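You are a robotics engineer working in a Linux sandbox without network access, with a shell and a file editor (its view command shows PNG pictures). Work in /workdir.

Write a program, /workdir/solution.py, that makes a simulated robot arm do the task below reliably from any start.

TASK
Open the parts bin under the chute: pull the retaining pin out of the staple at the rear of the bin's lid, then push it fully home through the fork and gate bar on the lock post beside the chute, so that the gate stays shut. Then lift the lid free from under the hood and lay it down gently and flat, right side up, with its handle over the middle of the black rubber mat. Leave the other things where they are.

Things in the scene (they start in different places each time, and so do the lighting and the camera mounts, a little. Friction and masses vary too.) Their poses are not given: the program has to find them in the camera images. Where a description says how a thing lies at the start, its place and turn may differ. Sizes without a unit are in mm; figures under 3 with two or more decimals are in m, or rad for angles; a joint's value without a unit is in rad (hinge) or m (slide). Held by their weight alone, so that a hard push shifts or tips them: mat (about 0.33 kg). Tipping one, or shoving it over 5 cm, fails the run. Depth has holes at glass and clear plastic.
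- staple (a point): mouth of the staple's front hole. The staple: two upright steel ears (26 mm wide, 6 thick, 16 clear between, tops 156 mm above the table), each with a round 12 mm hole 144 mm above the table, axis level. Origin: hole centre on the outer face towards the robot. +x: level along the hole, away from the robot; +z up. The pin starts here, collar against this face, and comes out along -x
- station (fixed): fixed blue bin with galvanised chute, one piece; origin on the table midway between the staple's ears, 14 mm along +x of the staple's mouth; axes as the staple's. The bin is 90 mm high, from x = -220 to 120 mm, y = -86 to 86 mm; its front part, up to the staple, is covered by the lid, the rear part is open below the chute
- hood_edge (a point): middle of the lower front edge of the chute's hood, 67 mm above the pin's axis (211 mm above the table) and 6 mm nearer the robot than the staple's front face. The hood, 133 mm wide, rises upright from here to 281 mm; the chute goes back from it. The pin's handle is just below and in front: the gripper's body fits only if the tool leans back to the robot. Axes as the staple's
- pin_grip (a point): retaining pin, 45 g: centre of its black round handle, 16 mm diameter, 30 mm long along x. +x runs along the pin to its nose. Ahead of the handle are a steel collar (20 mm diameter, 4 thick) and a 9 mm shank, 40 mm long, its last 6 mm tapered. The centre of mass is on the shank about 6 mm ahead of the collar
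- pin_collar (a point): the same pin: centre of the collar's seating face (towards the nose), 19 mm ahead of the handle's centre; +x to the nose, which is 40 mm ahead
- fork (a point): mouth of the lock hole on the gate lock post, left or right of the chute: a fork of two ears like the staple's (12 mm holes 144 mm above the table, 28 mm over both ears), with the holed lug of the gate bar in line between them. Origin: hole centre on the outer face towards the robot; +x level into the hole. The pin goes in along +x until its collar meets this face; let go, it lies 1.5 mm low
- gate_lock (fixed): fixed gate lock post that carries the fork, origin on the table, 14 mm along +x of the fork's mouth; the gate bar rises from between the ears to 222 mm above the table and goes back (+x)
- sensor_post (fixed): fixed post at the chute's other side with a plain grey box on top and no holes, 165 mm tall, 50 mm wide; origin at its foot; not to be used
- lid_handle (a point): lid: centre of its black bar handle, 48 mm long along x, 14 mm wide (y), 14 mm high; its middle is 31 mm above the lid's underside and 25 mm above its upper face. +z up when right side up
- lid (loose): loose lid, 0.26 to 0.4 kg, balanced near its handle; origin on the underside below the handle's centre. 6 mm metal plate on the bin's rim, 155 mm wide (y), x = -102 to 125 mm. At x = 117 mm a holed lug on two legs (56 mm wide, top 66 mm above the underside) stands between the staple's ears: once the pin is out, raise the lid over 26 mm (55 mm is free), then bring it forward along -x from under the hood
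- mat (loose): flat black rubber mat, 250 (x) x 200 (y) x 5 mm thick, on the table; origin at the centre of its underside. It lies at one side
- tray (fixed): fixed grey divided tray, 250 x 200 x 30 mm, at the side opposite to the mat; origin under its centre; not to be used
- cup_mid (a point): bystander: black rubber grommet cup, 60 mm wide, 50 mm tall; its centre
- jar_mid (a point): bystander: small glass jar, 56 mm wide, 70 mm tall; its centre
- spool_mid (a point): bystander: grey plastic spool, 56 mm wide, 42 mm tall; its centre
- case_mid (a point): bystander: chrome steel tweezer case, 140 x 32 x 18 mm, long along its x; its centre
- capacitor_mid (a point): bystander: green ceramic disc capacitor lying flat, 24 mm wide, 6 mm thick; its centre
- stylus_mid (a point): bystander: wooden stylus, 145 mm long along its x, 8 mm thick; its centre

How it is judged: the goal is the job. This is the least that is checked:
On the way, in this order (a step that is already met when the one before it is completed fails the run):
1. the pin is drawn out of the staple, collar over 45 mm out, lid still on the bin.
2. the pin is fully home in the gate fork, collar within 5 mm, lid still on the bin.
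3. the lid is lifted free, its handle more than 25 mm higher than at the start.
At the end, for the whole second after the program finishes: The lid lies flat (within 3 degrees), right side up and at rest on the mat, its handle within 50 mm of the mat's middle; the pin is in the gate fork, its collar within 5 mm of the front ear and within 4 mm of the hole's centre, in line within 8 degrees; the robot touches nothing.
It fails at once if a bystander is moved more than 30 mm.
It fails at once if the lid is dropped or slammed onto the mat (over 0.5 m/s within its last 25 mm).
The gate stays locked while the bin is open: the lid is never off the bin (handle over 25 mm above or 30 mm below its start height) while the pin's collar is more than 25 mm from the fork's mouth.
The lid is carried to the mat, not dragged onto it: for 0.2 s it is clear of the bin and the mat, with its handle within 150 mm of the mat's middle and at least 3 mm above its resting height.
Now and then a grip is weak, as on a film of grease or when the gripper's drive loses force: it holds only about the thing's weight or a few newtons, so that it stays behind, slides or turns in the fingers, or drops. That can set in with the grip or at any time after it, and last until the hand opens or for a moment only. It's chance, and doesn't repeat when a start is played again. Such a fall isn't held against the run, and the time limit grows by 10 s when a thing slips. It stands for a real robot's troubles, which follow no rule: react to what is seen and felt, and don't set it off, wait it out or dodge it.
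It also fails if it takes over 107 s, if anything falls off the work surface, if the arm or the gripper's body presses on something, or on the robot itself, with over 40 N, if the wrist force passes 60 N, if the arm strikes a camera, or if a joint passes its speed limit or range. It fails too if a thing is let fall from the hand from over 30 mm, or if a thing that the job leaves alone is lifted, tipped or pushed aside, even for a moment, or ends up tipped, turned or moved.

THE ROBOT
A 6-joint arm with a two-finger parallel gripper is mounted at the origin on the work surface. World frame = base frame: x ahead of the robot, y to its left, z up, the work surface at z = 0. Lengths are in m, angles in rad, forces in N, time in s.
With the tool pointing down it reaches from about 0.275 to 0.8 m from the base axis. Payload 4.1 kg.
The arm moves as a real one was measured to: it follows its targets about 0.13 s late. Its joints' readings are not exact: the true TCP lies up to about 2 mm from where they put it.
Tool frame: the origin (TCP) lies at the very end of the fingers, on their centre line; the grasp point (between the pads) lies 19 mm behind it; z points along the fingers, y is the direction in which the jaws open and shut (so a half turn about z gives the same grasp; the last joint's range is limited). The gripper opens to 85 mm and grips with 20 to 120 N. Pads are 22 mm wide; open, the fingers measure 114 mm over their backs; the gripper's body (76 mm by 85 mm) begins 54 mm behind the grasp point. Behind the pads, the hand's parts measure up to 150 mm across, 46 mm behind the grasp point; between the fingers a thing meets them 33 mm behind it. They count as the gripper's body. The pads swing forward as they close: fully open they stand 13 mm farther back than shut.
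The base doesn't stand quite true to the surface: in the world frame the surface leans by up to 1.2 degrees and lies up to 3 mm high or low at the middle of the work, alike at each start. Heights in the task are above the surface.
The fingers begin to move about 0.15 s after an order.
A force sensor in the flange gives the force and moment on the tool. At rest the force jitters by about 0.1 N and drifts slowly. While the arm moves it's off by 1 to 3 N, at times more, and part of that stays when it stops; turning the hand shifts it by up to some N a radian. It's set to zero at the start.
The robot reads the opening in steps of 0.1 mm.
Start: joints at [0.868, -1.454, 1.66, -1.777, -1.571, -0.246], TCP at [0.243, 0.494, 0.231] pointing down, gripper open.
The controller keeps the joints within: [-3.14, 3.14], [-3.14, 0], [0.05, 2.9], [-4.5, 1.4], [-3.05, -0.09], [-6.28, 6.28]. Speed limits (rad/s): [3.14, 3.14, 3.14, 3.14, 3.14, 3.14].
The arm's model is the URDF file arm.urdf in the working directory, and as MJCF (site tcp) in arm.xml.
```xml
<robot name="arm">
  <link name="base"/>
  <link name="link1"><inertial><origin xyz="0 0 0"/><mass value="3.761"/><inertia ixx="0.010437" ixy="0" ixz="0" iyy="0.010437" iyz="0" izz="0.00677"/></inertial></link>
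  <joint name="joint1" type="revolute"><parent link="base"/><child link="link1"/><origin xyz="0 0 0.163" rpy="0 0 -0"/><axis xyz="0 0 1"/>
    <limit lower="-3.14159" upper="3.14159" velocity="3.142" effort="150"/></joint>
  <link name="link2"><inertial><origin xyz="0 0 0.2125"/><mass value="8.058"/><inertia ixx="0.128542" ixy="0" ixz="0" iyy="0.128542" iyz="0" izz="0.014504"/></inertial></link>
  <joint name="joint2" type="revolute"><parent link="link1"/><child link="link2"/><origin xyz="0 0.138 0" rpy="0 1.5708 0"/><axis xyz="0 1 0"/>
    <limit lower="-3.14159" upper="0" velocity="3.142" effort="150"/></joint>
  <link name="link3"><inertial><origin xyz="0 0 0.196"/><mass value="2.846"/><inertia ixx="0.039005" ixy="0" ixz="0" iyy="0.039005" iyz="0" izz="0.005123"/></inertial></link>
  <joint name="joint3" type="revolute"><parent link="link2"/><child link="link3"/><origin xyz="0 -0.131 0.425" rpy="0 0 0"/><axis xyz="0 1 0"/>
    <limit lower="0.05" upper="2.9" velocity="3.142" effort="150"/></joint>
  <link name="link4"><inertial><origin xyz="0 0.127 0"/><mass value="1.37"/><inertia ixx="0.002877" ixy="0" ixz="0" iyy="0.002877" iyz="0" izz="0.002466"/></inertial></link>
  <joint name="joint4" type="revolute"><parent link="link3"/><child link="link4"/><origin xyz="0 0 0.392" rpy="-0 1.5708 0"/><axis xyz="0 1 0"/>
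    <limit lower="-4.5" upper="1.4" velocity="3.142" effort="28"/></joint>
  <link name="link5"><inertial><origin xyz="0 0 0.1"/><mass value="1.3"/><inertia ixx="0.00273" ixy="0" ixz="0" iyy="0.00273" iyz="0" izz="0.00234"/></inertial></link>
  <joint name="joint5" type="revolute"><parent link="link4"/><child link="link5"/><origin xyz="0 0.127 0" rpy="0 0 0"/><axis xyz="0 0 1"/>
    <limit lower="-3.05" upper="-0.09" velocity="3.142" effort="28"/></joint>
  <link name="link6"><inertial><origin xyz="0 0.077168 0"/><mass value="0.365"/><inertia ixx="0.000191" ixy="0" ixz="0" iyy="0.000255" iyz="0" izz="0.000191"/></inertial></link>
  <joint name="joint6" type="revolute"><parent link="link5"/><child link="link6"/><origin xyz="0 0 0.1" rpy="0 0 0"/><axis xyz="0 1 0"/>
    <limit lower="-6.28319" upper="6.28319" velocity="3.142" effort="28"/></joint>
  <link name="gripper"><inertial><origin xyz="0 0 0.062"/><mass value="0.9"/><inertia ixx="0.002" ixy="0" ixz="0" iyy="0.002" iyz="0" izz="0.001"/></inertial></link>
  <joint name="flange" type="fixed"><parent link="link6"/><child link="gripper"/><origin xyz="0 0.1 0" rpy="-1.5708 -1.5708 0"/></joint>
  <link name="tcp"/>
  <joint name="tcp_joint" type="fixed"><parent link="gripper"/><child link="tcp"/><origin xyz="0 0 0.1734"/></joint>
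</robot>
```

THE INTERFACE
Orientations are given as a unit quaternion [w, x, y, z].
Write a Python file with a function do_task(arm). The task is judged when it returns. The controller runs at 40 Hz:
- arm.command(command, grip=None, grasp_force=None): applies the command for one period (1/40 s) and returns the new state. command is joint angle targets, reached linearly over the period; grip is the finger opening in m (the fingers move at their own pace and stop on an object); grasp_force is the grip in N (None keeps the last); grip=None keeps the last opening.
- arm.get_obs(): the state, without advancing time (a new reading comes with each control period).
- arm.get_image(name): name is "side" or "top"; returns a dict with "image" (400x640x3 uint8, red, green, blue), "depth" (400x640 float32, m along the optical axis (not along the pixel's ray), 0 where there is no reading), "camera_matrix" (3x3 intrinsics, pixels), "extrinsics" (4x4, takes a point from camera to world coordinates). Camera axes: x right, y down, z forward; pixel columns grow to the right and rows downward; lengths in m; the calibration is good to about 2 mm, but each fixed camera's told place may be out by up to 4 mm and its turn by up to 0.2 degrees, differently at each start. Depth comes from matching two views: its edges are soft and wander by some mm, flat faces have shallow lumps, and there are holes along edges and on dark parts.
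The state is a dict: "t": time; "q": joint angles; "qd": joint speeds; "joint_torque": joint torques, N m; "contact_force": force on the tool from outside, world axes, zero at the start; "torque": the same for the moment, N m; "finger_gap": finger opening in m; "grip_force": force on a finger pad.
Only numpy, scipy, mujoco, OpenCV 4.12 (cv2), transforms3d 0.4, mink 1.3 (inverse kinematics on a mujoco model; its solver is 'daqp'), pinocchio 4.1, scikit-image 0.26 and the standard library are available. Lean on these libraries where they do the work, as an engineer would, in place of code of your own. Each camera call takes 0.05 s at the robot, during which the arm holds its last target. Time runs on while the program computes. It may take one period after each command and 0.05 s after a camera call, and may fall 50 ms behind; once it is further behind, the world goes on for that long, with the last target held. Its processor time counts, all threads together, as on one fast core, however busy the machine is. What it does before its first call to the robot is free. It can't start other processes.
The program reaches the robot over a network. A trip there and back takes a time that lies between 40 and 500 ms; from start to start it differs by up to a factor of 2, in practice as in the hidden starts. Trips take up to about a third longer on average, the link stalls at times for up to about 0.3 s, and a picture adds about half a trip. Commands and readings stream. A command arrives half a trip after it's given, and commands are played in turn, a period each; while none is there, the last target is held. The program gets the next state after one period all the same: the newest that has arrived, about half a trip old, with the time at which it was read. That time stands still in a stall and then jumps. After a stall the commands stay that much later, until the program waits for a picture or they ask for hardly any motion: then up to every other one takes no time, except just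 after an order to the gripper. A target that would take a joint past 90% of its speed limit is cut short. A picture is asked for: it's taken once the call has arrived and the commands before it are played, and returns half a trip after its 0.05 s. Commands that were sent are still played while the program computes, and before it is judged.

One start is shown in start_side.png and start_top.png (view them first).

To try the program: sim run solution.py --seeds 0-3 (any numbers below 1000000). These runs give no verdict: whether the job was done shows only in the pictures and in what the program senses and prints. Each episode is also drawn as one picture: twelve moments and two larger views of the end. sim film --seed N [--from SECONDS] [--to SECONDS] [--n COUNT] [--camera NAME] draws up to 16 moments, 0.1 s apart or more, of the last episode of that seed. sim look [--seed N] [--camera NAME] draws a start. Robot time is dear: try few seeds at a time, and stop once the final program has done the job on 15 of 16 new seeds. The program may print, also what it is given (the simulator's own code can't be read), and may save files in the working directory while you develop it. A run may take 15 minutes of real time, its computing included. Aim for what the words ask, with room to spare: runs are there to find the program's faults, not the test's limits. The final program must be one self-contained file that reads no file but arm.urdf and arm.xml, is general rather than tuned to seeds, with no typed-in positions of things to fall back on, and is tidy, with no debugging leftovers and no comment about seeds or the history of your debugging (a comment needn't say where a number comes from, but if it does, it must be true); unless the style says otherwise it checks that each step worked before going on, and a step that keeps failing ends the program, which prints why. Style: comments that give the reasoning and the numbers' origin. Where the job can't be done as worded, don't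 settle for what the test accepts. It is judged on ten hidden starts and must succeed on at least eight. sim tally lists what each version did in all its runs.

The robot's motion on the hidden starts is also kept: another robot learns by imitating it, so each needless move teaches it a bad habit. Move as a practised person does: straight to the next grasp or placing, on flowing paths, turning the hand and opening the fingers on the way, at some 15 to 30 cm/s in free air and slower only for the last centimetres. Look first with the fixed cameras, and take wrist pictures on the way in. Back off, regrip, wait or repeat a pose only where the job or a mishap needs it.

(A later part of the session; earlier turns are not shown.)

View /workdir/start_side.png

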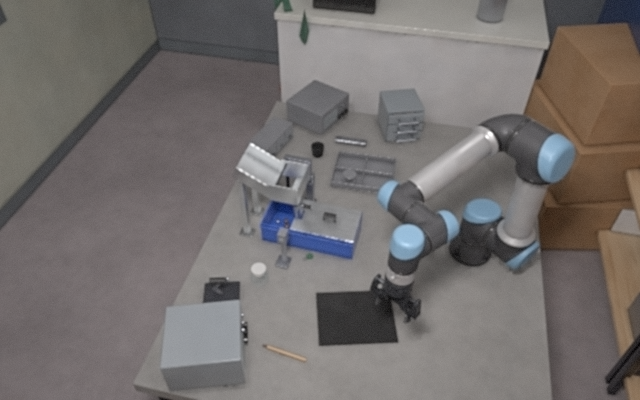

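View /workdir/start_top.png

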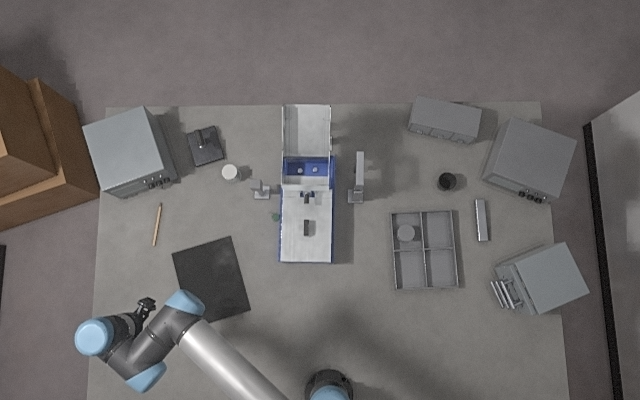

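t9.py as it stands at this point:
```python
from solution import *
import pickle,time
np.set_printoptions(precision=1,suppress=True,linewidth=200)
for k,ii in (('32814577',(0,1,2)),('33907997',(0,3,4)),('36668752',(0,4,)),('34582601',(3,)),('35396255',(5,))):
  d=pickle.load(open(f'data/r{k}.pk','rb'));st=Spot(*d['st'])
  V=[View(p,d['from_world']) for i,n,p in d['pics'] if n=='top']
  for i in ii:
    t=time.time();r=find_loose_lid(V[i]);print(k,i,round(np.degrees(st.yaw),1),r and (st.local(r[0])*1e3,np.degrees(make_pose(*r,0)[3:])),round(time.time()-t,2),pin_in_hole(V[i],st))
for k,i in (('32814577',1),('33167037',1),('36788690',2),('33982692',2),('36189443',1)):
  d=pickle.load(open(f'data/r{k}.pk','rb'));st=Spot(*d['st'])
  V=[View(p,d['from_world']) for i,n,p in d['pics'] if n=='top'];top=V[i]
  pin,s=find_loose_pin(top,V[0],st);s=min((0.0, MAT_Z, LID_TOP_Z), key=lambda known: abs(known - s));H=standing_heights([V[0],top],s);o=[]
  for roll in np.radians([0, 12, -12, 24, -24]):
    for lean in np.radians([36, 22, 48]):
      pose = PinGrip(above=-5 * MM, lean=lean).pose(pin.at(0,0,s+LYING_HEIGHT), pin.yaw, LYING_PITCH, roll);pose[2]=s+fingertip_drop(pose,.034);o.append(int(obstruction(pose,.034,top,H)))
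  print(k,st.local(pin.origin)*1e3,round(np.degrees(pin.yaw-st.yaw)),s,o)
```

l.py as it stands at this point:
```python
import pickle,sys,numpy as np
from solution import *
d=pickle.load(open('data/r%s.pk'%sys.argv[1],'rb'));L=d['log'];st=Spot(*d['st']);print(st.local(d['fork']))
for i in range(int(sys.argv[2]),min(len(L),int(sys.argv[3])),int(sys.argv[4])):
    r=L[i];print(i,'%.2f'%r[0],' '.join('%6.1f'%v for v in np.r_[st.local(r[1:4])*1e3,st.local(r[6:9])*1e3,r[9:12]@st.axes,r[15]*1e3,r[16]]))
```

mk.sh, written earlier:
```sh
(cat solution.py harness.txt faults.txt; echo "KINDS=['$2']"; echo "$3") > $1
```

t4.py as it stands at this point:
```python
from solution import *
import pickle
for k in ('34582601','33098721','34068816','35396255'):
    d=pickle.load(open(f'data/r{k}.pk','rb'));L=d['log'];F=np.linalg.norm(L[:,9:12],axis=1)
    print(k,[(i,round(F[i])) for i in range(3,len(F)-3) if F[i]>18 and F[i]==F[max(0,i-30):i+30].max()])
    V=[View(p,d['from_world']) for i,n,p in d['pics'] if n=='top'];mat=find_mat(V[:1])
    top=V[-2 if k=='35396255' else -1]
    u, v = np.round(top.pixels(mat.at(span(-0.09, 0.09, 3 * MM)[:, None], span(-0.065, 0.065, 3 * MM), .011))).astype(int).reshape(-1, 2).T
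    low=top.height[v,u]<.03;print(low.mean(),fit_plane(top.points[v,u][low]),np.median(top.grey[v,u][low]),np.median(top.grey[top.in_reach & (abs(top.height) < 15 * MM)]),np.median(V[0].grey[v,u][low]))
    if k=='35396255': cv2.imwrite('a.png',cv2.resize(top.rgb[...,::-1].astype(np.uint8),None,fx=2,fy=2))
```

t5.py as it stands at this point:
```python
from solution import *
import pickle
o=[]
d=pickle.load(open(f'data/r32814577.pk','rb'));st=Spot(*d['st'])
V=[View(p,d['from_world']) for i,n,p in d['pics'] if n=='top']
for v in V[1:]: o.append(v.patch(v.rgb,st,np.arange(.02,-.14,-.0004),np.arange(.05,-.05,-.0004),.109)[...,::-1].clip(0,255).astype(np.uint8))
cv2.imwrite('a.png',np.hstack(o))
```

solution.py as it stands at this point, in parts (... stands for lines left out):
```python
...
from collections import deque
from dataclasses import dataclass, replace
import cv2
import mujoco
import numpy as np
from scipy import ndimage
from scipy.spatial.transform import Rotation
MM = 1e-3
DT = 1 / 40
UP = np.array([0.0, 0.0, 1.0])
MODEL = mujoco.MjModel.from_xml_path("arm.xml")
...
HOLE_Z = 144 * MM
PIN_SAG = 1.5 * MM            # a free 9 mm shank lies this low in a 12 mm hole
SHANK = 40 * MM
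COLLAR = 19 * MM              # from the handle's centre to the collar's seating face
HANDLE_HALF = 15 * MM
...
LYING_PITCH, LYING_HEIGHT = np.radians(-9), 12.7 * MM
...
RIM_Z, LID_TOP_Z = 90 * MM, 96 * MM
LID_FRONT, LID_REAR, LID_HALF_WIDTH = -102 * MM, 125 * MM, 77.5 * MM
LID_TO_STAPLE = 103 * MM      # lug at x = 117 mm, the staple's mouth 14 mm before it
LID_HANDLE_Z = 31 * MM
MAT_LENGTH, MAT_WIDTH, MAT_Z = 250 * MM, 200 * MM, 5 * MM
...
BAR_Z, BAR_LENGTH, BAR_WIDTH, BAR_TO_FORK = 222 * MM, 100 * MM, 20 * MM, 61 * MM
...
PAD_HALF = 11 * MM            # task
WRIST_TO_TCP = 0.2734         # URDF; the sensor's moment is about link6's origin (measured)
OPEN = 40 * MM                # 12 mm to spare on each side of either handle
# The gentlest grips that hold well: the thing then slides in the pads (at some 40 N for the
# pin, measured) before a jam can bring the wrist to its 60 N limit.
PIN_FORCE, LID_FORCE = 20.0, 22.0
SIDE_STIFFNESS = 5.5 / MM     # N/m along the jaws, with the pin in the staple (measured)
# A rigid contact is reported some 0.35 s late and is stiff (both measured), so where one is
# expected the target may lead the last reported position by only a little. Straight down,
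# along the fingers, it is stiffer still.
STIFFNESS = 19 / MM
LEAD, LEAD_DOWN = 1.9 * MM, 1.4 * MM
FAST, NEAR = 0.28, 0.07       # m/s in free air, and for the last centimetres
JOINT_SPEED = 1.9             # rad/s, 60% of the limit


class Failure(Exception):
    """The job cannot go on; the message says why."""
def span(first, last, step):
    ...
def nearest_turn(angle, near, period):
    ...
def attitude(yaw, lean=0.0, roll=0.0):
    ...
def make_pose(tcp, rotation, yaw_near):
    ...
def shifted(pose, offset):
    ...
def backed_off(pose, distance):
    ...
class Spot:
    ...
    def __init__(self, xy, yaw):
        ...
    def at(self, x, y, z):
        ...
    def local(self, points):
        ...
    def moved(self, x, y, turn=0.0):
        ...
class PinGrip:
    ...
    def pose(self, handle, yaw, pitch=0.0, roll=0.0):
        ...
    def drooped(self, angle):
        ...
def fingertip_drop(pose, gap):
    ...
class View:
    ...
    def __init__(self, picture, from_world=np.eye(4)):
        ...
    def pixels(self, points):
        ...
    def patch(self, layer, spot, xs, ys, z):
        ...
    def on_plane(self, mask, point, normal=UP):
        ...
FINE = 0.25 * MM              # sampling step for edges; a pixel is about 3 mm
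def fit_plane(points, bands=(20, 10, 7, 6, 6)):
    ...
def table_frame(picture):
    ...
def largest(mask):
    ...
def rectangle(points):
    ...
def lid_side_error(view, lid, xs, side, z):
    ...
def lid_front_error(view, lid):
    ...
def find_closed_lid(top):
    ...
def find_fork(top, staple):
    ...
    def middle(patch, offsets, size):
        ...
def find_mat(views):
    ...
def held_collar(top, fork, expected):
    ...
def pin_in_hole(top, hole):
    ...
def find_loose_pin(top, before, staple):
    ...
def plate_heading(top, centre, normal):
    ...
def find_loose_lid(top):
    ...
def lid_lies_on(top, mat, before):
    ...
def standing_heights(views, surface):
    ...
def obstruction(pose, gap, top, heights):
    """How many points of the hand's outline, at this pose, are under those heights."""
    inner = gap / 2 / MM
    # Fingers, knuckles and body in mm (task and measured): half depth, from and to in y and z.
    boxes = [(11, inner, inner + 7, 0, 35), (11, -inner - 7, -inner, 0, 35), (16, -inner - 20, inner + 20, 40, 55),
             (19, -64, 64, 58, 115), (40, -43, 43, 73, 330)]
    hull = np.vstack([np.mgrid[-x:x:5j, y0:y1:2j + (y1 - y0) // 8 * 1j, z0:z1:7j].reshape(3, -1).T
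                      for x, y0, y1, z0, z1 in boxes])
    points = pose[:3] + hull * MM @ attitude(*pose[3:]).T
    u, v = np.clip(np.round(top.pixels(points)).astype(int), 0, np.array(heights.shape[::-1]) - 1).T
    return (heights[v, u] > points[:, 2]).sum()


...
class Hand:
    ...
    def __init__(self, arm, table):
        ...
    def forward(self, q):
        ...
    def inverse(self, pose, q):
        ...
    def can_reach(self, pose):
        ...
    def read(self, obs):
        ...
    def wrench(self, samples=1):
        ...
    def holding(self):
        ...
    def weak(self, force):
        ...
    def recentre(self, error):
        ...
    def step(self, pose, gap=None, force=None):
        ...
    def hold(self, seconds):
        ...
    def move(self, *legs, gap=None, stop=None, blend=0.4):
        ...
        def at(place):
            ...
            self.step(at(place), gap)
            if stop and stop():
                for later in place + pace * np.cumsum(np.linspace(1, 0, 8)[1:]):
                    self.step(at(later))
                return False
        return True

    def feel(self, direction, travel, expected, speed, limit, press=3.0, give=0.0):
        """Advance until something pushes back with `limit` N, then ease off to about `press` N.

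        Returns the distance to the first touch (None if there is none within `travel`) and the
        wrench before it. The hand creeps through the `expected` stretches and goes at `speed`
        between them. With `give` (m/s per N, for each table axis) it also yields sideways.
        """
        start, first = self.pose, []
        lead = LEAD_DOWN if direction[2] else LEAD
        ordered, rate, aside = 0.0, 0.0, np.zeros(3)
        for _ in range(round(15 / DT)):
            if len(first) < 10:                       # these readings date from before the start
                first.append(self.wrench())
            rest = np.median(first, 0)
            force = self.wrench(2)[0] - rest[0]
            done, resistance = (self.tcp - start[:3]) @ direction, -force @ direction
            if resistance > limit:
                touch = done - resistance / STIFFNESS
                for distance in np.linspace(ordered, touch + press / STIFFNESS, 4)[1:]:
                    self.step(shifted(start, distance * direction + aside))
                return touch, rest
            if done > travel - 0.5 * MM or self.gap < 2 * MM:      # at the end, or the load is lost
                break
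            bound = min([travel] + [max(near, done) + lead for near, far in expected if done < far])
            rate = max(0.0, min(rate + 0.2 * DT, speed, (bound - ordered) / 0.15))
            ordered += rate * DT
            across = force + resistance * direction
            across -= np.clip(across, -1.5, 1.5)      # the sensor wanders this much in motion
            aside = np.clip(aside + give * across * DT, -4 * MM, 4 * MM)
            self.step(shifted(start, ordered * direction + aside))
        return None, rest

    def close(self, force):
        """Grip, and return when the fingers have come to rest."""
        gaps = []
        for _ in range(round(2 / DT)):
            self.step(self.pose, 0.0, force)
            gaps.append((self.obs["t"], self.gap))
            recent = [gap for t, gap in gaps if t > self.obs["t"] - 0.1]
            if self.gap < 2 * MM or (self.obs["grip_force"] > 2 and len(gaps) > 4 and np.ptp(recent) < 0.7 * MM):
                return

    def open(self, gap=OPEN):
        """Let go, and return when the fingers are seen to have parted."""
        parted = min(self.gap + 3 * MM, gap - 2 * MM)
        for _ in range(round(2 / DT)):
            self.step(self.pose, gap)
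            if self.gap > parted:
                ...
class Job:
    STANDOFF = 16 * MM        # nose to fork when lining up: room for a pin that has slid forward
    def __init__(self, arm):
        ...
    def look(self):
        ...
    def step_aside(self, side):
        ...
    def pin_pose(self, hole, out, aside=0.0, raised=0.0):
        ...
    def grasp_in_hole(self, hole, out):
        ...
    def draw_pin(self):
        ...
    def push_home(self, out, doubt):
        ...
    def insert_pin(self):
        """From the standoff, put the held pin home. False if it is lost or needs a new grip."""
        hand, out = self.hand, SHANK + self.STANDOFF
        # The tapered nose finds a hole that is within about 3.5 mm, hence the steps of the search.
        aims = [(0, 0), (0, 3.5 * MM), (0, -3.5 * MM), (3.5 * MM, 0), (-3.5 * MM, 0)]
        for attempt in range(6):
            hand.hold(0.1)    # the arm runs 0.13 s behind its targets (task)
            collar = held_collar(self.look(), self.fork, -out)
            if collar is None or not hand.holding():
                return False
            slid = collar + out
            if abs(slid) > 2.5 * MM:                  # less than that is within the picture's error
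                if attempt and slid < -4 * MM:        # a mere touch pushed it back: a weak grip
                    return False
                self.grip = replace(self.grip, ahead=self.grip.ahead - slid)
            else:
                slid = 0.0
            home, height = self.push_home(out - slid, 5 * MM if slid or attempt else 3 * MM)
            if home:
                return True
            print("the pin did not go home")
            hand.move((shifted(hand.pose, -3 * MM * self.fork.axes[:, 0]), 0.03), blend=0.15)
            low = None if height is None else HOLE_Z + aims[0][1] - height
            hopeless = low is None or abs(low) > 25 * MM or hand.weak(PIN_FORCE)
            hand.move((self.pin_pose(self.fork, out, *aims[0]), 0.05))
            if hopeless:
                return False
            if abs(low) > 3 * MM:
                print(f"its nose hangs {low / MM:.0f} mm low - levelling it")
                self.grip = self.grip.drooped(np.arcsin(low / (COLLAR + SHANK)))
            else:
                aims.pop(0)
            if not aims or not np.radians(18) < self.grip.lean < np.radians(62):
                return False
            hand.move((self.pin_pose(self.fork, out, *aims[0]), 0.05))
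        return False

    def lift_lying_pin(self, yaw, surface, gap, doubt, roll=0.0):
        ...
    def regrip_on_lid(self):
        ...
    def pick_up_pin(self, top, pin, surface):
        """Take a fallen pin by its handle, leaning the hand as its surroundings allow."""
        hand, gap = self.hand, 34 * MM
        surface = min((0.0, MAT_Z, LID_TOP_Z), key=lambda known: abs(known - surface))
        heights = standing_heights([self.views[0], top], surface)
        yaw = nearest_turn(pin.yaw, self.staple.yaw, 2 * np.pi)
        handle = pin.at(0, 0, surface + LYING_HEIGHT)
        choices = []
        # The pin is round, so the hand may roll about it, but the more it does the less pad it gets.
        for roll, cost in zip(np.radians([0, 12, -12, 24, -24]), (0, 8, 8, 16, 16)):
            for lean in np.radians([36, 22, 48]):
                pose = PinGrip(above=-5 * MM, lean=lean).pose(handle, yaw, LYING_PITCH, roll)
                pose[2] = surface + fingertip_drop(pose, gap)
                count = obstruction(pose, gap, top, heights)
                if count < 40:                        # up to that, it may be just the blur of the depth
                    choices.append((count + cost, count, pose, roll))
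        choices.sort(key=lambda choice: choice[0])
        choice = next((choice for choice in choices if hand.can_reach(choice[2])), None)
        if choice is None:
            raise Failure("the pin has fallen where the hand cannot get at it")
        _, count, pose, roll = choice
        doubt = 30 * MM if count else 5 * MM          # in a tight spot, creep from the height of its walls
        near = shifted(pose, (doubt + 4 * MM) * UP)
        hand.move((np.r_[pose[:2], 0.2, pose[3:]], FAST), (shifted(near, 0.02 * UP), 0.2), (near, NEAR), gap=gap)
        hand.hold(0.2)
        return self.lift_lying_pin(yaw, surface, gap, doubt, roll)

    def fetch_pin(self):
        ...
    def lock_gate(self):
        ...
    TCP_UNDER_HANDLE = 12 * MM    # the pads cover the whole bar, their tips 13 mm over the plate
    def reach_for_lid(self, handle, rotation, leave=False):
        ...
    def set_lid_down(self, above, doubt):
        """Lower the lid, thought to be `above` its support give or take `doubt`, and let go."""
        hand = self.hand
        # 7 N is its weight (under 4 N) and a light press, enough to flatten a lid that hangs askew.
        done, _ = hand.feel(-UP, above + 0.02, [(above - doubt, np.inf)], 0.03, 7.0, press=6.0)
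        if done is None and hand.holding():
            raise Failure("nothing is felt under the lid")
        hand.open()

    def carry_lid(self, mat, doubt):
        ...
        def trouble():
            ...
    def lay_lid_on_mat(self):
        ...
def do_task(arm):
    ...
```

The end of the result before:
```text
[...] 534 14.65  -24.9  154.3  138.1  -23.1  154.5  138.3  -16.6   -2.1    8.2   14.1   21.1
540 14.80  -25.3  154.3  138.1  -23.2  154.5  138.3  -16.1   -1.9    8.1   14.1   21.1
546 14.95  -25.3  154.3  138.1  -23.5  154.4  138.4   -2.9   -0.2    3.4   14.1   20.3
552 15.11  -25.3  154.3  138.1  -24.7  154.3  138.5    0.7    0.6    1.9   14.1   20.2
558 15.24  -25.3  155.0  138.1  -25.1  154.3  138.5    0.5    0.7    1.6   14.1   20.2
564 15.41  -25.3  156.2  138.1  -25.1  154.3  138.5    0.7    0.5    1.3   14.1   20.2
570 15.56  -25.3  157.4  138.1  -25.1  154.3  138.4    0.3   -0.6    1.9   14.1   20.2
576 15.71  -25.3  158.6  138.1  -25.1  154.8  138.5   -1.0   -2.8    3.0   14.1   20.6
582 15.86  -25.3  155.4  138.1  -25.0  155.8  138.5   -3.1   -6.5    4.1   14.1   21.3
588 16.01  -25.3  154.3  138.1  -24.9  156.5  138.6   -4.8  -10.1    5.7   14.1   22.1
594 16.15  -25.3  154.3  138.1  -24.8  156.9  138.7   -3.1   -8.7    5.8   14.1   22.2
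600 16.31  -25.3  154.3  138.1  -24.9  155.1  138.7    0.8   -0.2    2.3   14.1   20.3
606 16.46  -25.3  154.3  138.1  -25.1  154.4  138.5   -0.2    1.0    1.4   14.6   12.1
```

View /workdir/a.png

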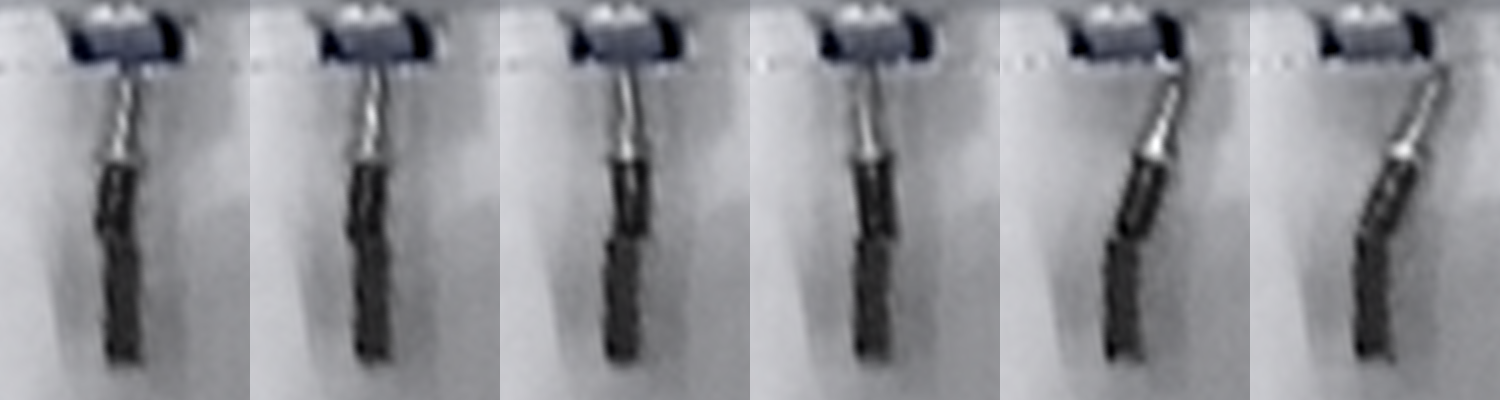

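```bash
cd /workdir; cat > e5.py <<'E'
exec(open('ed.py').read())
between("    def close(","    def open(",'''    def close(self, force):
        """Grip, and return when the fingers have come to rest on a handle, or on nothing."""
        still_gap, still_since = np.inf, 0.0
        for _ in range(round(1.6 / DT)):
            self.step(self.pose, 0.0, force)
            if abs(self.gap - still_gap) > 0.5 * MM or self.obs["grip_force"] < 2:
                still_gap, still_since = self.gap, self.obs["t"]
            if self.gap < 2 * MM or (self.gap < 22 * MM and self.obs["t"] - still_since > 0.06):
                return

''')
rep("speed, limit, press=3.0, give=0.0):","speed, limit, press=3.0, give=0.0, lead=LEAD):")
rep("        lead = LEAD_DOWN if direction[2] else LEAD\n","")
rep("0.03, 7.0, press=6.0)","0.03, 7.0, press=6.0, lead=LID_LEAD)")
rep('''by only a little. Straight down,
# along the fingers, it is stiffer still.''','''by only a little. The lid, pressed
# down along the fingers, is stiffer still.''')
rep("LEAD, LEAD_DOWN =","LEAD, LID_LEAD =")
rep("np.radians([36, 22, 48])","np.radians([36, 24, 14, 48])")
rep("np.radians(18) < self.grip.lean","np.radians(10) < self.grip.lean")
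rep("doubt = 30 * MM if count else 5 * MM          # in a tight spot, creep from the height of its walls","doubt = 25 * MM if count > 8 else 6 * MM      # in a tight spot, creep from the height of the tray's walls")
rep('''    boxes = [(11, inner, inner + 7, 0, 35), (11, -inner - 7, -inner, 0, 35), (16, -inner - 20, inner + 20, 40, 55),
             (19, -64, 64, 58, 115), (40, -43, 43, 73, 330)]
    hull = np.vstack([np.mgrid[-x:x:5j, y0:y1:2j + (y1 - y0) // 8 * 1j, z0:z1:7j].reshape(3, -1).T
                      for x, y0, y1, z0, z1 in boxes])''','''    boxes = [(11, finger, 0, 35), (16, finger + 13, 40, 55), (19, 64, 58, 115), (40, 43, 73, 330)]
    hull = np.vstack([np.mgrid[-x:x:5j, -y:y:9j, near:far:7j].reshape(3, -1).T for x, y, near, far in boxes])''')
rep('''    inner = gap / 2 / MM
    # Fingers, knuckles and body in mm (task and measured): half depth, from and to in y and z.''','''    finger = gap / 2 / MM + 7
    # Pads with the room they close through, fingers, knuckles and body, in mm (task and
    # measured): half depth, half width, and from where to where behind the TCP.''')
open('solution.py','w').write(s)
E
python3 e5.py; sed -i 's/\[36, 22, 48\]/[36,24,14,48]/' t9.py; sed -i "s/for k,ii in .*/for k,ii in ():/" t9.py; python3 t9.py
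sh mk.sh f1.py stay; sh mk.sh f2.py stay2; sh mk.sh f3.py L3; sh mk.sh f4.py mid
sim run f1.py --seeds 7 >o1 & sim run f2.py --seeds 13 >o2 & sim run f3.py --seeds 14 >o3 & sim run f4.py --seeds 15 >o4; wait; cat o1 o2 o3 o4
```

```text
32814577 [-58.9   2.8   0. ] 0 0.096 [58, 34, 17, 91, 44, 23, 11, 70, 39, 22, 9, 61, 36, 19, 9, 58, 23, 10, 5, 44]
33167037 [-42.6  61.8   0. ] -50 0.096 [0, 0, 7, 0, 0, 0, 2, 0, 0, 0, 7, 0, 0, 0, 1, 0, 0, 4, 8, 0]
36788690 [  -1.8 -202.1    0. ] 86 0.0 [0, 0, 3, 0, 0, 0, 3, 0, 0, 0, 1, 0, 0, 0, 6, 0, 0, 0, 0, 0]
33982692 [-142.3 -149.7    0. ] 154 0.0 [0, 0, 3, 0, 4, 9, 22, 10, 0, 0, 0, 0, 21, 40, 60, 30, 0, 0, 0, 0]
36189443 [-57.4   0.9   0. ] 3 0.096 [34, 12, 0, 61, 25, 5, 0, 51, 26, 4, 0, 48, 13, 0, 0, 34, 15, 0, 0, 37]
seed 7: ran (37.0 s, 0.52 s of it while the program computed)
  peaks (forces smoothed over 0.04 s; joint_speed as a share of its limit): {'wrist_N': 30.31, 'joint_speed': 0.48}
  printed:
      [0.0-0.0 #0] recentre[1.4, 0.4, 0.0] -> None
      [0.0-0.0 #0] pin_in_hole -> -0.3
      [4.6-4.6 #147] recentre[0.2, 1.5, 0.0] -> None
      [0.0-4.8 #0] grasp_in_hole -> True
    INJECT stay 5.7083
      [4.8-6.7 #155] draw_pin -> True
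      [6.8-6.8 #235] held_collar -> None
      [9.1-9.1 #306] pin_in_hole -> None
      [9.1-9.1 #306] pin_in_hole -> None
      [9.1-9.1 #306] find_loose_pin -> (([560.9, 145.9], -58.8), 94.9)
    the pin has fallen - picking it up
      [12.2-15.2 #392] feel(19.0,) -> (10.9, '.')
      [15.2-15.2 #514] recentre[-0.0, -0.0, -0.9] -> None
      [12.2-18.5 #392] lift_lying_pin -> True
      [18.5-18.5 #647] held_collar -> -61.2
      [18.5-25.3 #647] feel(75.2,) -> (59.9, '.')
      [18.5-25.6 #647] push_home -> (np.True_, 140.4)
      [26.1-27.9 #928] reach_for_lid -> None
      [27.9-27.9 #1001] pin_in_hole -> 1.2
    the pin is home in the gate fork
      [27.9-27.9 #1001] find_mat -> ([434.1, -321.5], -9.2)
      [32.3-33.8 #1154] feel(23.5,) -> (3.3, '.')
      [27.9-34.2 #1001] carry_lid -> True
      [35.0-35.0 #1264] lid_lies_on -> True
    the lid lies on the mat
    32814577 weak samples 28 (np.float64(4.7583), np.float64(26.075))
seed 7 drawn, picture: /workdir/pics/film_28_7.png
1 run
seed 13: ran (40.51 s, 0.5 s of it while the program computed)
  peaks (forces smoothed over 0.04 s; joint_speed as a share of its limit): {'wrist_N': 22.56, 'joint_speed': 0.47}
  printed:
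      [0.0-0.0 #0] recentre[-3.6, 0.1, 0.0] -> None
      [0.0-0.0 #0] pin_in_hole -> 0.7
      [0.0-4.5 #0] grasp_in_hole -> True
    INJECT stay2 5.0583
      [4.5-6.1 #154] draw_pin -> False
      [7.8-7.8 #284] pin_in_hole -> None
      [7.8-7.8 #284] pin_in_hole -> None
      [7.8-7.8 #284] find_loose_pin -> (([597.9, -15.3], -8.2), 95.3)
    the pin has fallen - picking it up
      [10.7-19.9 #365] feel(38.0,) -> (32.9, '.')
      [19.9-19.9 #732] recentre[-0.0, -0.0, -3.9] -> None
      [10.7-23.0 #365] lift_lying_pin -> True
      [23.1-23.1 #863] held_collar -> -52.0
      [23.1-29.8 #863] feel(66.0,) -> (53.5, '.')
      [23.1-30.1 #863] push_home -> (np.True_, 147.7)
      [30.5-32.3 #1137] reach_for_lid -> None
      [32.3-32.3 #1211] pin_in_hole -> -0.0
    the pin is home in the gate fork
      [32.3-32.3 #1211] find_mat -> ([401.3, 407.9], -4.8)
      [36.6-37.6 #1368] feel(23.5,) -> (2.7, '.')
      [32.3-38.0 #1211] carry_lid -> True
      [38.8-38.8 #1454] lid_lies_on -> True
    the lid lies on the mat
    36430686 weak samples 21 (np.float64(5.4333), np.float64(37.95))
seed 13 drawn, picture: /workdir/pics/film_27_13.png
1 run
seed 14: ran (46.28 s, 0.44 s of it while the program computed)
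  peaks (forces smoothed over 0.04 s; joint_speed as a share of its limit): {'wrist_N': 31.58, 'joint_speed': 0.53}
  printed:
      [0.0-0.0 #0] recentre[3.2, -2.7, 0.0] -> None
      [0.0-0.0 #0] pin_in_hole -> 0.2
      [0.0-4.9 #0] grasp_in_hole -> True
      [4.9-6.8 #159] draw_pin -> True
      [6.9-6.9 #239] held_collar -> -56.0
      [6.9-12.6 #239] feel(70.0,) -> (56.1, '.')
      [6.9-12.9 #239] push_home -> (np.True_, 137.7)
      [13.4-15.2 #481] reach_for_lid -> None
      [15.2-15.2 #554] pin_in_hole -> 2.0
    the pin is home in the gate fork
      [15.2-15.2 #554] find_mat -> ([495.6, -375.5], -1.6)
    INJECT L3 18.025
      [15.2-19.2 #554] carry_lid -> False
    the lid is not on the mat - looking for it
      [22.9-22.9 #839] find_loose_lid -> ([483.0, -324.6, 34.0], '.')
      [22.9-26.8 #839] reach_for_lid -> None
      [26.8-29.2 #968] carry_lid -> False
    the lid is not on the mat - looking for it
      [32.5-32.5 #1198] find_loose_lid -> ([479.9, -335.0, 34.3], '.')
      [32.5-36.5 #1198] reach_for_lid -> None
      [39.7-43.1 #1459] feel(28.0,) -> (9.3, '.')
      [36.5-43.6 #1329] carry_lid -> True
      [44.3-44.3 #1643] lid_lies_on -> True
    the lid lies on the mat
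    36136559 weak samples 4 (np.float64(18.5), np.float64(43.5333))
seed 14 drawn, picture: /workdir/pics/film_29_14.png
1 run
seed 15: ran (52.44 s, 0.51 s of it while the program computed)
  peaks (forces smoothed over 0.04 s; joint_speed as a share of its limit): {'wrist_N': 25.9, 'joint_speed': 0.52}
  printed:
      [0.0-0.0 #0] recentre[-2.3, 0.0, 0.0] -> None
      [0.0-0.0 #0] pin_in_hole -> 0.7
      [0.0-4.3 #0] grasp_in_hole -> True
    INJECT mid 5.7667
      [4.3-6.2 #142] draw_pin -> True
      [6.3-6.3 #223] held_collar -> None
    the pin has moved in the fingers - setting it on the lid for a new grip
      [8.9-8.9 #303] pin_in_hole -> None
      [8.9-8.9 #303] pin_in_hole -> None
      [8.9-8.9 #303] find_loose_pin -> (([548.8, 223.6], -81.7), 0.5)
    the pin has fallen - picking it up
      [12.6-14.2 #416] feel(19.0,) -> (7.4, '.')
      [14.2-14.2 #481] recentre[0.0, 0.0, 2.6] -> None
      [12.6-18.2 #416] lift_lying_pin -> True
      [18.3-18.3 #644] held_collar -> -54.5
      [18.3-20.2 #644] feel(70.0,) -> (14.5, '.')
      [18.3-20.5 #644] push_home -> (np.False_, 144.2)
    the pin did not go home
      [21.9-21.9 #772] held_collar -> -52.7
      [21.9-25.0 #772] feel(66.7,) -> (14.5, '.')
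      [21.9-25.3 #772] push_home -> (np.False_, 142.9)
    the pin did not go home
    its nose hangs 5 mm low - levelling it
      [26.8-26.8 #952] held_collar -> -55.7
      [26.8-33.1 #952] feel(70.0,) -> (56.2, '.')
      [26.8-33.4 #952] push_home -> (np.True_, 155.4)
      [33.8-35.6 #1219] reach_for_lid -> None
      [35.6-35.6 #1292] pin_in_hole -> 4.2
    the pin is not seen home in the fork
      [38.4-38.4 #1385] pin_in_hole -> 4.2
    the pin is in the fork, 4 mm out
      [38.4-41.5 #1385] grasp_in_hole -> True
      [41.5-42.0 #1492] feel(18.2,) -> (0.2, '.')
      [41.5-42.3 #1492] push_home -> (np.True_, 137.9)
      [42.7-44.5 #1542] reach_for_lid -> None
      [44.5-44.5 #1615] pin_in_hole -> 3.5
    the pin is home in the gate fork
      [44.5-44.5 #1615] find_mat -> ([513.0, 342.1], -9.0)
      [48.3-49.4 #1750] feel(23.5,) -> (3.2, '.')
      [44.5-49.9 #1615] carry_lid -> True
      [50.7-50.7 #1846] lid_lies_on -> True
    the lid lies on the mat
    33630179 weak samples 23 (np.float64(6.1583), np.float64(33.7833))
seed 15 drawn, picture: /workdir/pics/film_26_15.png
1 run
```

```bash
cd /workdir; python3 l.py 36136559 975 1065 4; python3 l.py 32814577 135 240 4; python3 l.py 33630179 1160 1225 3; python3 l.py 33630179 1480 1545 3; cat > t5.py <<'E'
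from solution import *
import pickle
o=[]
for k in ('33630179','36136559'):
  d=pickle.load(open(f'data/r{k}.pk','rb'));st=Spot(*d['st']);fk=Spot(d['fork'],st.yaw)
  V=[View(p,d['from_world']) for i,n,p in d['pics'] if n=='top']
  for v in ([V[0],V[3],V[5],V[6],V[8]] if k[1]=='3' else V[1:3]):
    p=(v.patch(v.rgb,fk,np.arange(.06,-.09,-.00025),np.arange(.025,-.025,-.00025),.144)[...,::-1]*1.3).clip(0,255).astype(np.uint8)
    p[240,:30]=(0,255,0);p[240+136,:30]=(0,0,255);o.append(p)
cv2.imwrite('a.png',np.hstack(o))
E
python3 t5.py
```

View /workdir/a.png

```text
[0.0050683  0.14955141 0.        ]
975 26.94 -199.8 -281.5   22.0 -199.8 -281.5   28.1   -0.9    0.2   -0.5   40.0    0.0
979 27.04 -199.8 -281.5   22.0 -199.8 -281.4   23.9   -0.6   -0.0   -0.4   40.0    0.0
983 27.15 -199.8 -281.5   22.0 -199.8 -281.5   22.4   -0.0    0.3   -0.0   40.0    0.0
987 27.25 -199.8 -281.5   22.0 -199.8 -281.5   22.0    0.2    0.4    0.1   31.7    0.0
991 27.33 -199.8 -281.5   22.0 -199.8 -281.5   22.0   -0.0    0.5    0.1   19.2    0.0
995 27.45 -199.8 -281.5   22.0 -199.6 -281.5   22.1    0.9    0.9    1.5   13.5   23.8
999 27.54 -199.8 -281.5   22.2 -199.7 -281.5   22.0    0.9    0.8    1.6   13.5   23.8
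1003 27.65 -199.8 -281.5   24.5 -199.7 -281.5   22.0    0.8    1.0    1.7   13.5   23.8
1007 27.73 -199.8 -281.5   31.2 -199.6 -281.5   22.0    0.7    1.2    1.8   13.5   23.8
1011 27.85 -199.8 -281.5   40.7 -199.7 -281.5   22.1    0.9    0.6    1.1   13.5   23.7
1015 27.95 -199.8 -281.5   50.7 -199.7 -281.4   22.2    0.3    0.7   -3.3   13.5   22.5
1019 28.04 -199.8 -281.5   60.7 -199.9 -281.2   23.5    0.3   -0.0   -4.7   13.5   22.3
1023 28.12 -199.8 -281.5   70.7 -200.0 -281.2   28.5   -0.1    0.4   -5.0   13.5   22.3
1027 28.25 -199.8 -281.5   80.7 -199.9 -281.3   36.7    0.1    1.5   -4.6   13.5   22.3
1031 28.34 -199.8 -281.5   90.7 -199.9 -281.3   46.4   -0.8    1.2   -3.1   13.5   22.3
1035 28.44 -199.8 -281.5  100.7 -199.9 -281.4   55.5   -0.4    0.1   -4.9   13.5   22.3
1039 28.53 -199.8 -281.5  110.7 -199.8 -281.4   64.7    0.2    0.6   -4.4   13.5   22.3
1043 28.65 -199.8 -281.5  120.7 -199.9 -281.4   76.3   -0.4   -0.1   -3.7   13.5   22.3
1047 28.71 -199.8 -281.5  130.7 -199.9 -281.4   84.6    0.3    0.5   -4.5   13.5   22.3
1051 28.83 -199.7 -281.7  140.5 -199.9 -281.4   95.4    0.2    0.4   -4.2   13.5   22.3
1055 28.94 -199.4 -285.4  145.9 -199.8 -281.4  105.2   -0.5    0.4   -4.3   13.5   22.3
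1059 29.04 -198.1 -298.2  140.4 -199.8 -281.5  115.1   -0.9    1.4   -0.4   11.6    0.0
1063 29.13 -196.7 -312.9  129.0 -199.7 -281.5  125.0   -0.3    0.4   -0.7    0.2    0.0
[-0.00223797  0.1526851   0.        ]
135 4.31  -19.5    0.0  136.0  -19.7   -0.0  136.2   -1.2   -2.3    1.0   40.0    0.0
139 4.40  -19.5    0.0  136.0  -19.6    0.0  136.0   -1.1   -2.3    0.6   30.4    0.0
143 4.52  -19.5    0.0  136.0  -19.5    0.0  136.0   -3.4    0.8    4.2   14.9   23.6
147 4.62  -19.5   -1.5  136.0  -19.5    0.3  136.2   -2.9    0.2    2.6   14.9   23.5
151 4.72  -19.5   -0.2  136.0  -19.5   -1.2  136.2   -2.0    0.6    1.7   14.9   22.9
155 4.80  -19.5    0.0  136.0  -19.5   -1.2  136.1   -1.8   -0.5    1.4   15.9    2.3
159 4.90  -20.8    0.0  136.0  -19.5   -1.4  136.0   -1.3   -0.8    1.4   16.0    1.7
163 5.02  -25.7    0.0  136.1  -19.5   -1.3  136.0   -1.2   -1.3    1.6   16.0    1.5
167 5.11  -32.6    0.0  136.2  -19.5   -0.8  136.0   -1.1   -1.6    0.9   16.0    0.6
171 5.19  -39.6    0.0  136.3  -19.5   -0.2  136.0   -1.1   -1.9    0.8   15.9    1.6
175 5.30  -46.6    0.0  136.4  -19.9   -0.0  136.0   -0.9   -2.2    0.5   15.9    1.8
179 5.41  -53.6    0.0  136.5  -22.9   -0.0  136.0    0.0   -1.7    0.2   15.9    1.8
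183 5.49  -60.6    0.0  136.6  -26.4   -0.0  136.1   -0.7   -1.4    0.1   15.9    1.8
187 5.62  -67.6    0.5  137.4  -35.7    0.0  136.2   -0.5   -2.0    0.3   15.9    1.8
191 5.71  -74.2    3.7  142.1  -42.6    0.0  136.3   -0.1   -1.8    0.0   14.8   22.2
195 5.80  -79.4   11.5  148.4  -48.3    0.0  136.4   -1.1   -2.0   -0.0   14.8   23.7
199 5.92  -80.9   27.0  149.7  -56.0    0.0  136.5   -1.0   -1.8   -0.0   14.8   23.7
203 6.01  -80.5   46.7  147.9  -61.7    0.1  136.7   -0.4   -2.1    0.3   14.8   23.7
207 6.11  -80.0   66.6  145.9  -68.3    1.2  138.3   -0.6   -2.8   -0.7   14.8   23.7
211 6.18  -79.5   86.5  144.0  -73.0    3.8  141.8   -1.3   -2.1   -0.7   14.8   23.7
215 6.31  -79.0  106.4  142.0  -78.7   14.4  147.9   -1.6   -3.2    1.3   28.9    0.0
219 6.40  -78.4  126.3  140.1  -80.1   28.5  148.9   -0.5   -2.7    0.5   30.0    0.0
223 6.50  -78.0  144.0  138.4  -80.1   48.7  147.6   -1.4   -2.3    1.3   30.0    0.0
227 6.61  -77.8  152.0  137.6  -79.7   70.0  145.6    0.1   -2.8    1.8   26.5    0.0
231 6.71  -77.7  152.7  137.5  -79.2   88.2  143.8   -1.0   -2.3   -0.1   11.7    0.0
235 7.30  -77.7  152.7  137.5  -78.6  109.7  141.8   -0.9   -2.1    0.8    0.0    0.0
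239 7.42  -78.1  152.7  138.0  -77.8  152.7  137.5   -1.4   -2.3    0.8    0.0    0.0
[0.00558249 0.15748221 0.        ]
1160 32.38  -16.6  157.5  140.1  -18.0  157.5  140.0    0.3   -1.6    0.4   14.4   22.6
1163 32.44  -16.3  157.5  140.1  -17.8  157.5  140.0    0.5   -1.3    0.6   14.4   22.6
1166 32.52  -16.1  157.5  140.1  -17.6  157.5  140.0    0.4   -1.2    0.9   14.4   22.6
1169 32.58  -15.8  157.5  140.1  -17.3  157.5  140.0    0.2   -1.0    0.7   14.4   22.6
1172 32.67  -15.5  157.5  140.1  -16.9  157.5  140.0    0.3   -1.3    0.8   14.4   22.6
1175 32.74  -15.2  157.5  140.1  -16.6  157.5  140.0    0.2   -1.4    0.8   14.4   22.6
1178 32.82  -15.0  157.5  140.1  -16.4  157.5  140.0   -0.6   -1.2    0.8   14.5   22.7
1181 32.89  -14.7  157.5  140.1  -16.2  157.5  139.9   -3.3   -1.6    0.4   14.5   22.8
1184 32.97  -14.5  157.5  140.1  -16.1  157.5  139.7   -5.4   -2.1    0.1   14.5   23.0
1187 33.02  -14.7  157.5  140.1  -16.0  157.5  139.5   -7.5   -2.0    0.3   14.5   23.1
1190 33.12  -15.3  157.5  140.1  -15.8  157.5  139.3  -11.2   -3.5   -0.1   14.5   23.4
1193 33.18  -15.3  157.5  140.1  -15.7  157.6  139.1  -13.8   -3.6    0.2   14.5   23.6
1196 33.26  -15.3  157.5  140.1  -15.7  157.6  138.9  -16.2   -4.5    0.6   14.5   23.7
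1199 33.35  -15.3  157.5  140.1  -15.6  157.6  138.8  -14.1   -3.4    0.3   14.5   23.7
1202 33.42  -15.3  157.5  140.1  -15.8  157.7  139.0  -10.6   -2.3    0.9   14.5   23.4
1205 33.48  -15.3  157.5  140.1  -15.9  157.7  139.2   -9.3   -1.9    0.6   14.5   23.3
1208 33.57  -15.3  157.5  140.1  -15.9  157.7  139.3   -8.8   -2.0    0.6   14.5   23.3
1211 33.62  -15.3  157.5  140.1  -15.9  157.6  139.3   -9.1   -2.0    0.6   14.5   23.2
1214 33.72  -15.3  157.5  140.1  -15.9  157.7  139.3   -9.0   -1.9    0.6   14.5   23.2
1217 33.78  -15.3  157.5  140.1  -15.9  157.7  139.3   -7.9   -1.9    0.6   15.0   13.4
1220 33.88  -15.4  157.5  140.1  -15.5  157.6  139.9    0.4   -1.5    1.4   27.8    0.0
1223 33.94  -16.2  157.5  141.1  -15.4  157.5  140.1    0.3   -1.6    1.3   37.7    0.0
[0.00558249 0.15748221 0.        ]
1480 41.16  -18.2  157.5  136.0  -18.4  157.4  136.2    0.6   -1.3    1.3   40.0    0.0
1483 41.25  -18.2  157.5  136.0  -18.3  157.5  136.1    0.6   -1.4    1.4   32.9    0.0
1486 41.31  -18.2  157.5  136.0  -18.2  157.5  136.0    0.4   -1.4    1.6   24.2    0.0
1489 41.40  -18.2  157.5  136.0  -18.2  157.5  136.0    0.8   -1.2    1.7   14.4   21.3
1492 41.48  -18.0  157.5  136.0  -18.1  157.5  136.0    0.4   -1.6    1.8   14.4   21.3
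1495 41.55  -17.3  157.5  136.0  -18.2  157.5  136.0    0.2   -1.2    2.0   14.4   21.3
1498 41.63  -16.7  157.5  136.0  -18.2  157.5  136.0    0.4   -1.4    1.8   14.4   21.3
1501 41.69  -16.4  157.5  136.0  -18.2  157.5  136.0    0.2   -1.4    1.8   14.4   21.3
1504 41.76  -16.3  157.5  136.0  -18.1  157.5  136.0    0.3   -1.4    1.8   14.4   21.3
1507 41.85  -16.1  157.5  136.0  -17.7  157.5  136.0   -5.9   -2.4    3.1   14.4   21.7
1510 41.93  -16.6  157.5  136.0  -17.5  157.6  135.7  -14.9   -3.8    5.5   14.4   22.4
1513 42.00  -16.9  157.5  136.0  -17.4  157.6  135.5  -19.7   -5.1    6.5   14.4   22.8
1516 42.08  -16.9  157.5  136.0  -17.4  157.7  135.4  -22.8   -5.1    7.3   14.4   23.0
1519 42.16  -16.9  157.5  136.0  -17.3  157.8  135.3  -24.9   -5.3    7.4   14.4   23.2
1522 42.23  -16.9  157.5  136.0  -17.4  157.8  135.3  -19.2   -5.0    6.5   14.4   22.8
1525 42.29  -16.9  157.5  136.0  -17.5  157.8  135.5  -15.0   -3.9    5.0   14.4   22.4
1528 42.38  -16.9  157.5  136.0  -17.6  157.7  135.5  -13.7   -3.5    4.8   14.4   22.3
1531 42.45  -16.9  157.5  136.0  -17.5  157.7  135.6  -13.2   -3.4    4.9   14.4   22.3
1534 42.53  -16.9  157.5  136.0  -17.6  157.7  135.6  -13.1   -3.0    4.5   14.4   22.3
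1537 42.60  -16.9  157.5  136.0  -17.6  157.7  135.6  -13.0   -3.5    4.7   14.4   22.3
1540 42.66  -16.9  157.5  136.0  -17.5  157.7  135.7    0.4   -0.7    1.5   16.8    0.0
1543 42.73  -17.0  157.5  136.1  -17.1  157.6  136.0    0.3   -1.2    1.3   27.7    0.0
```

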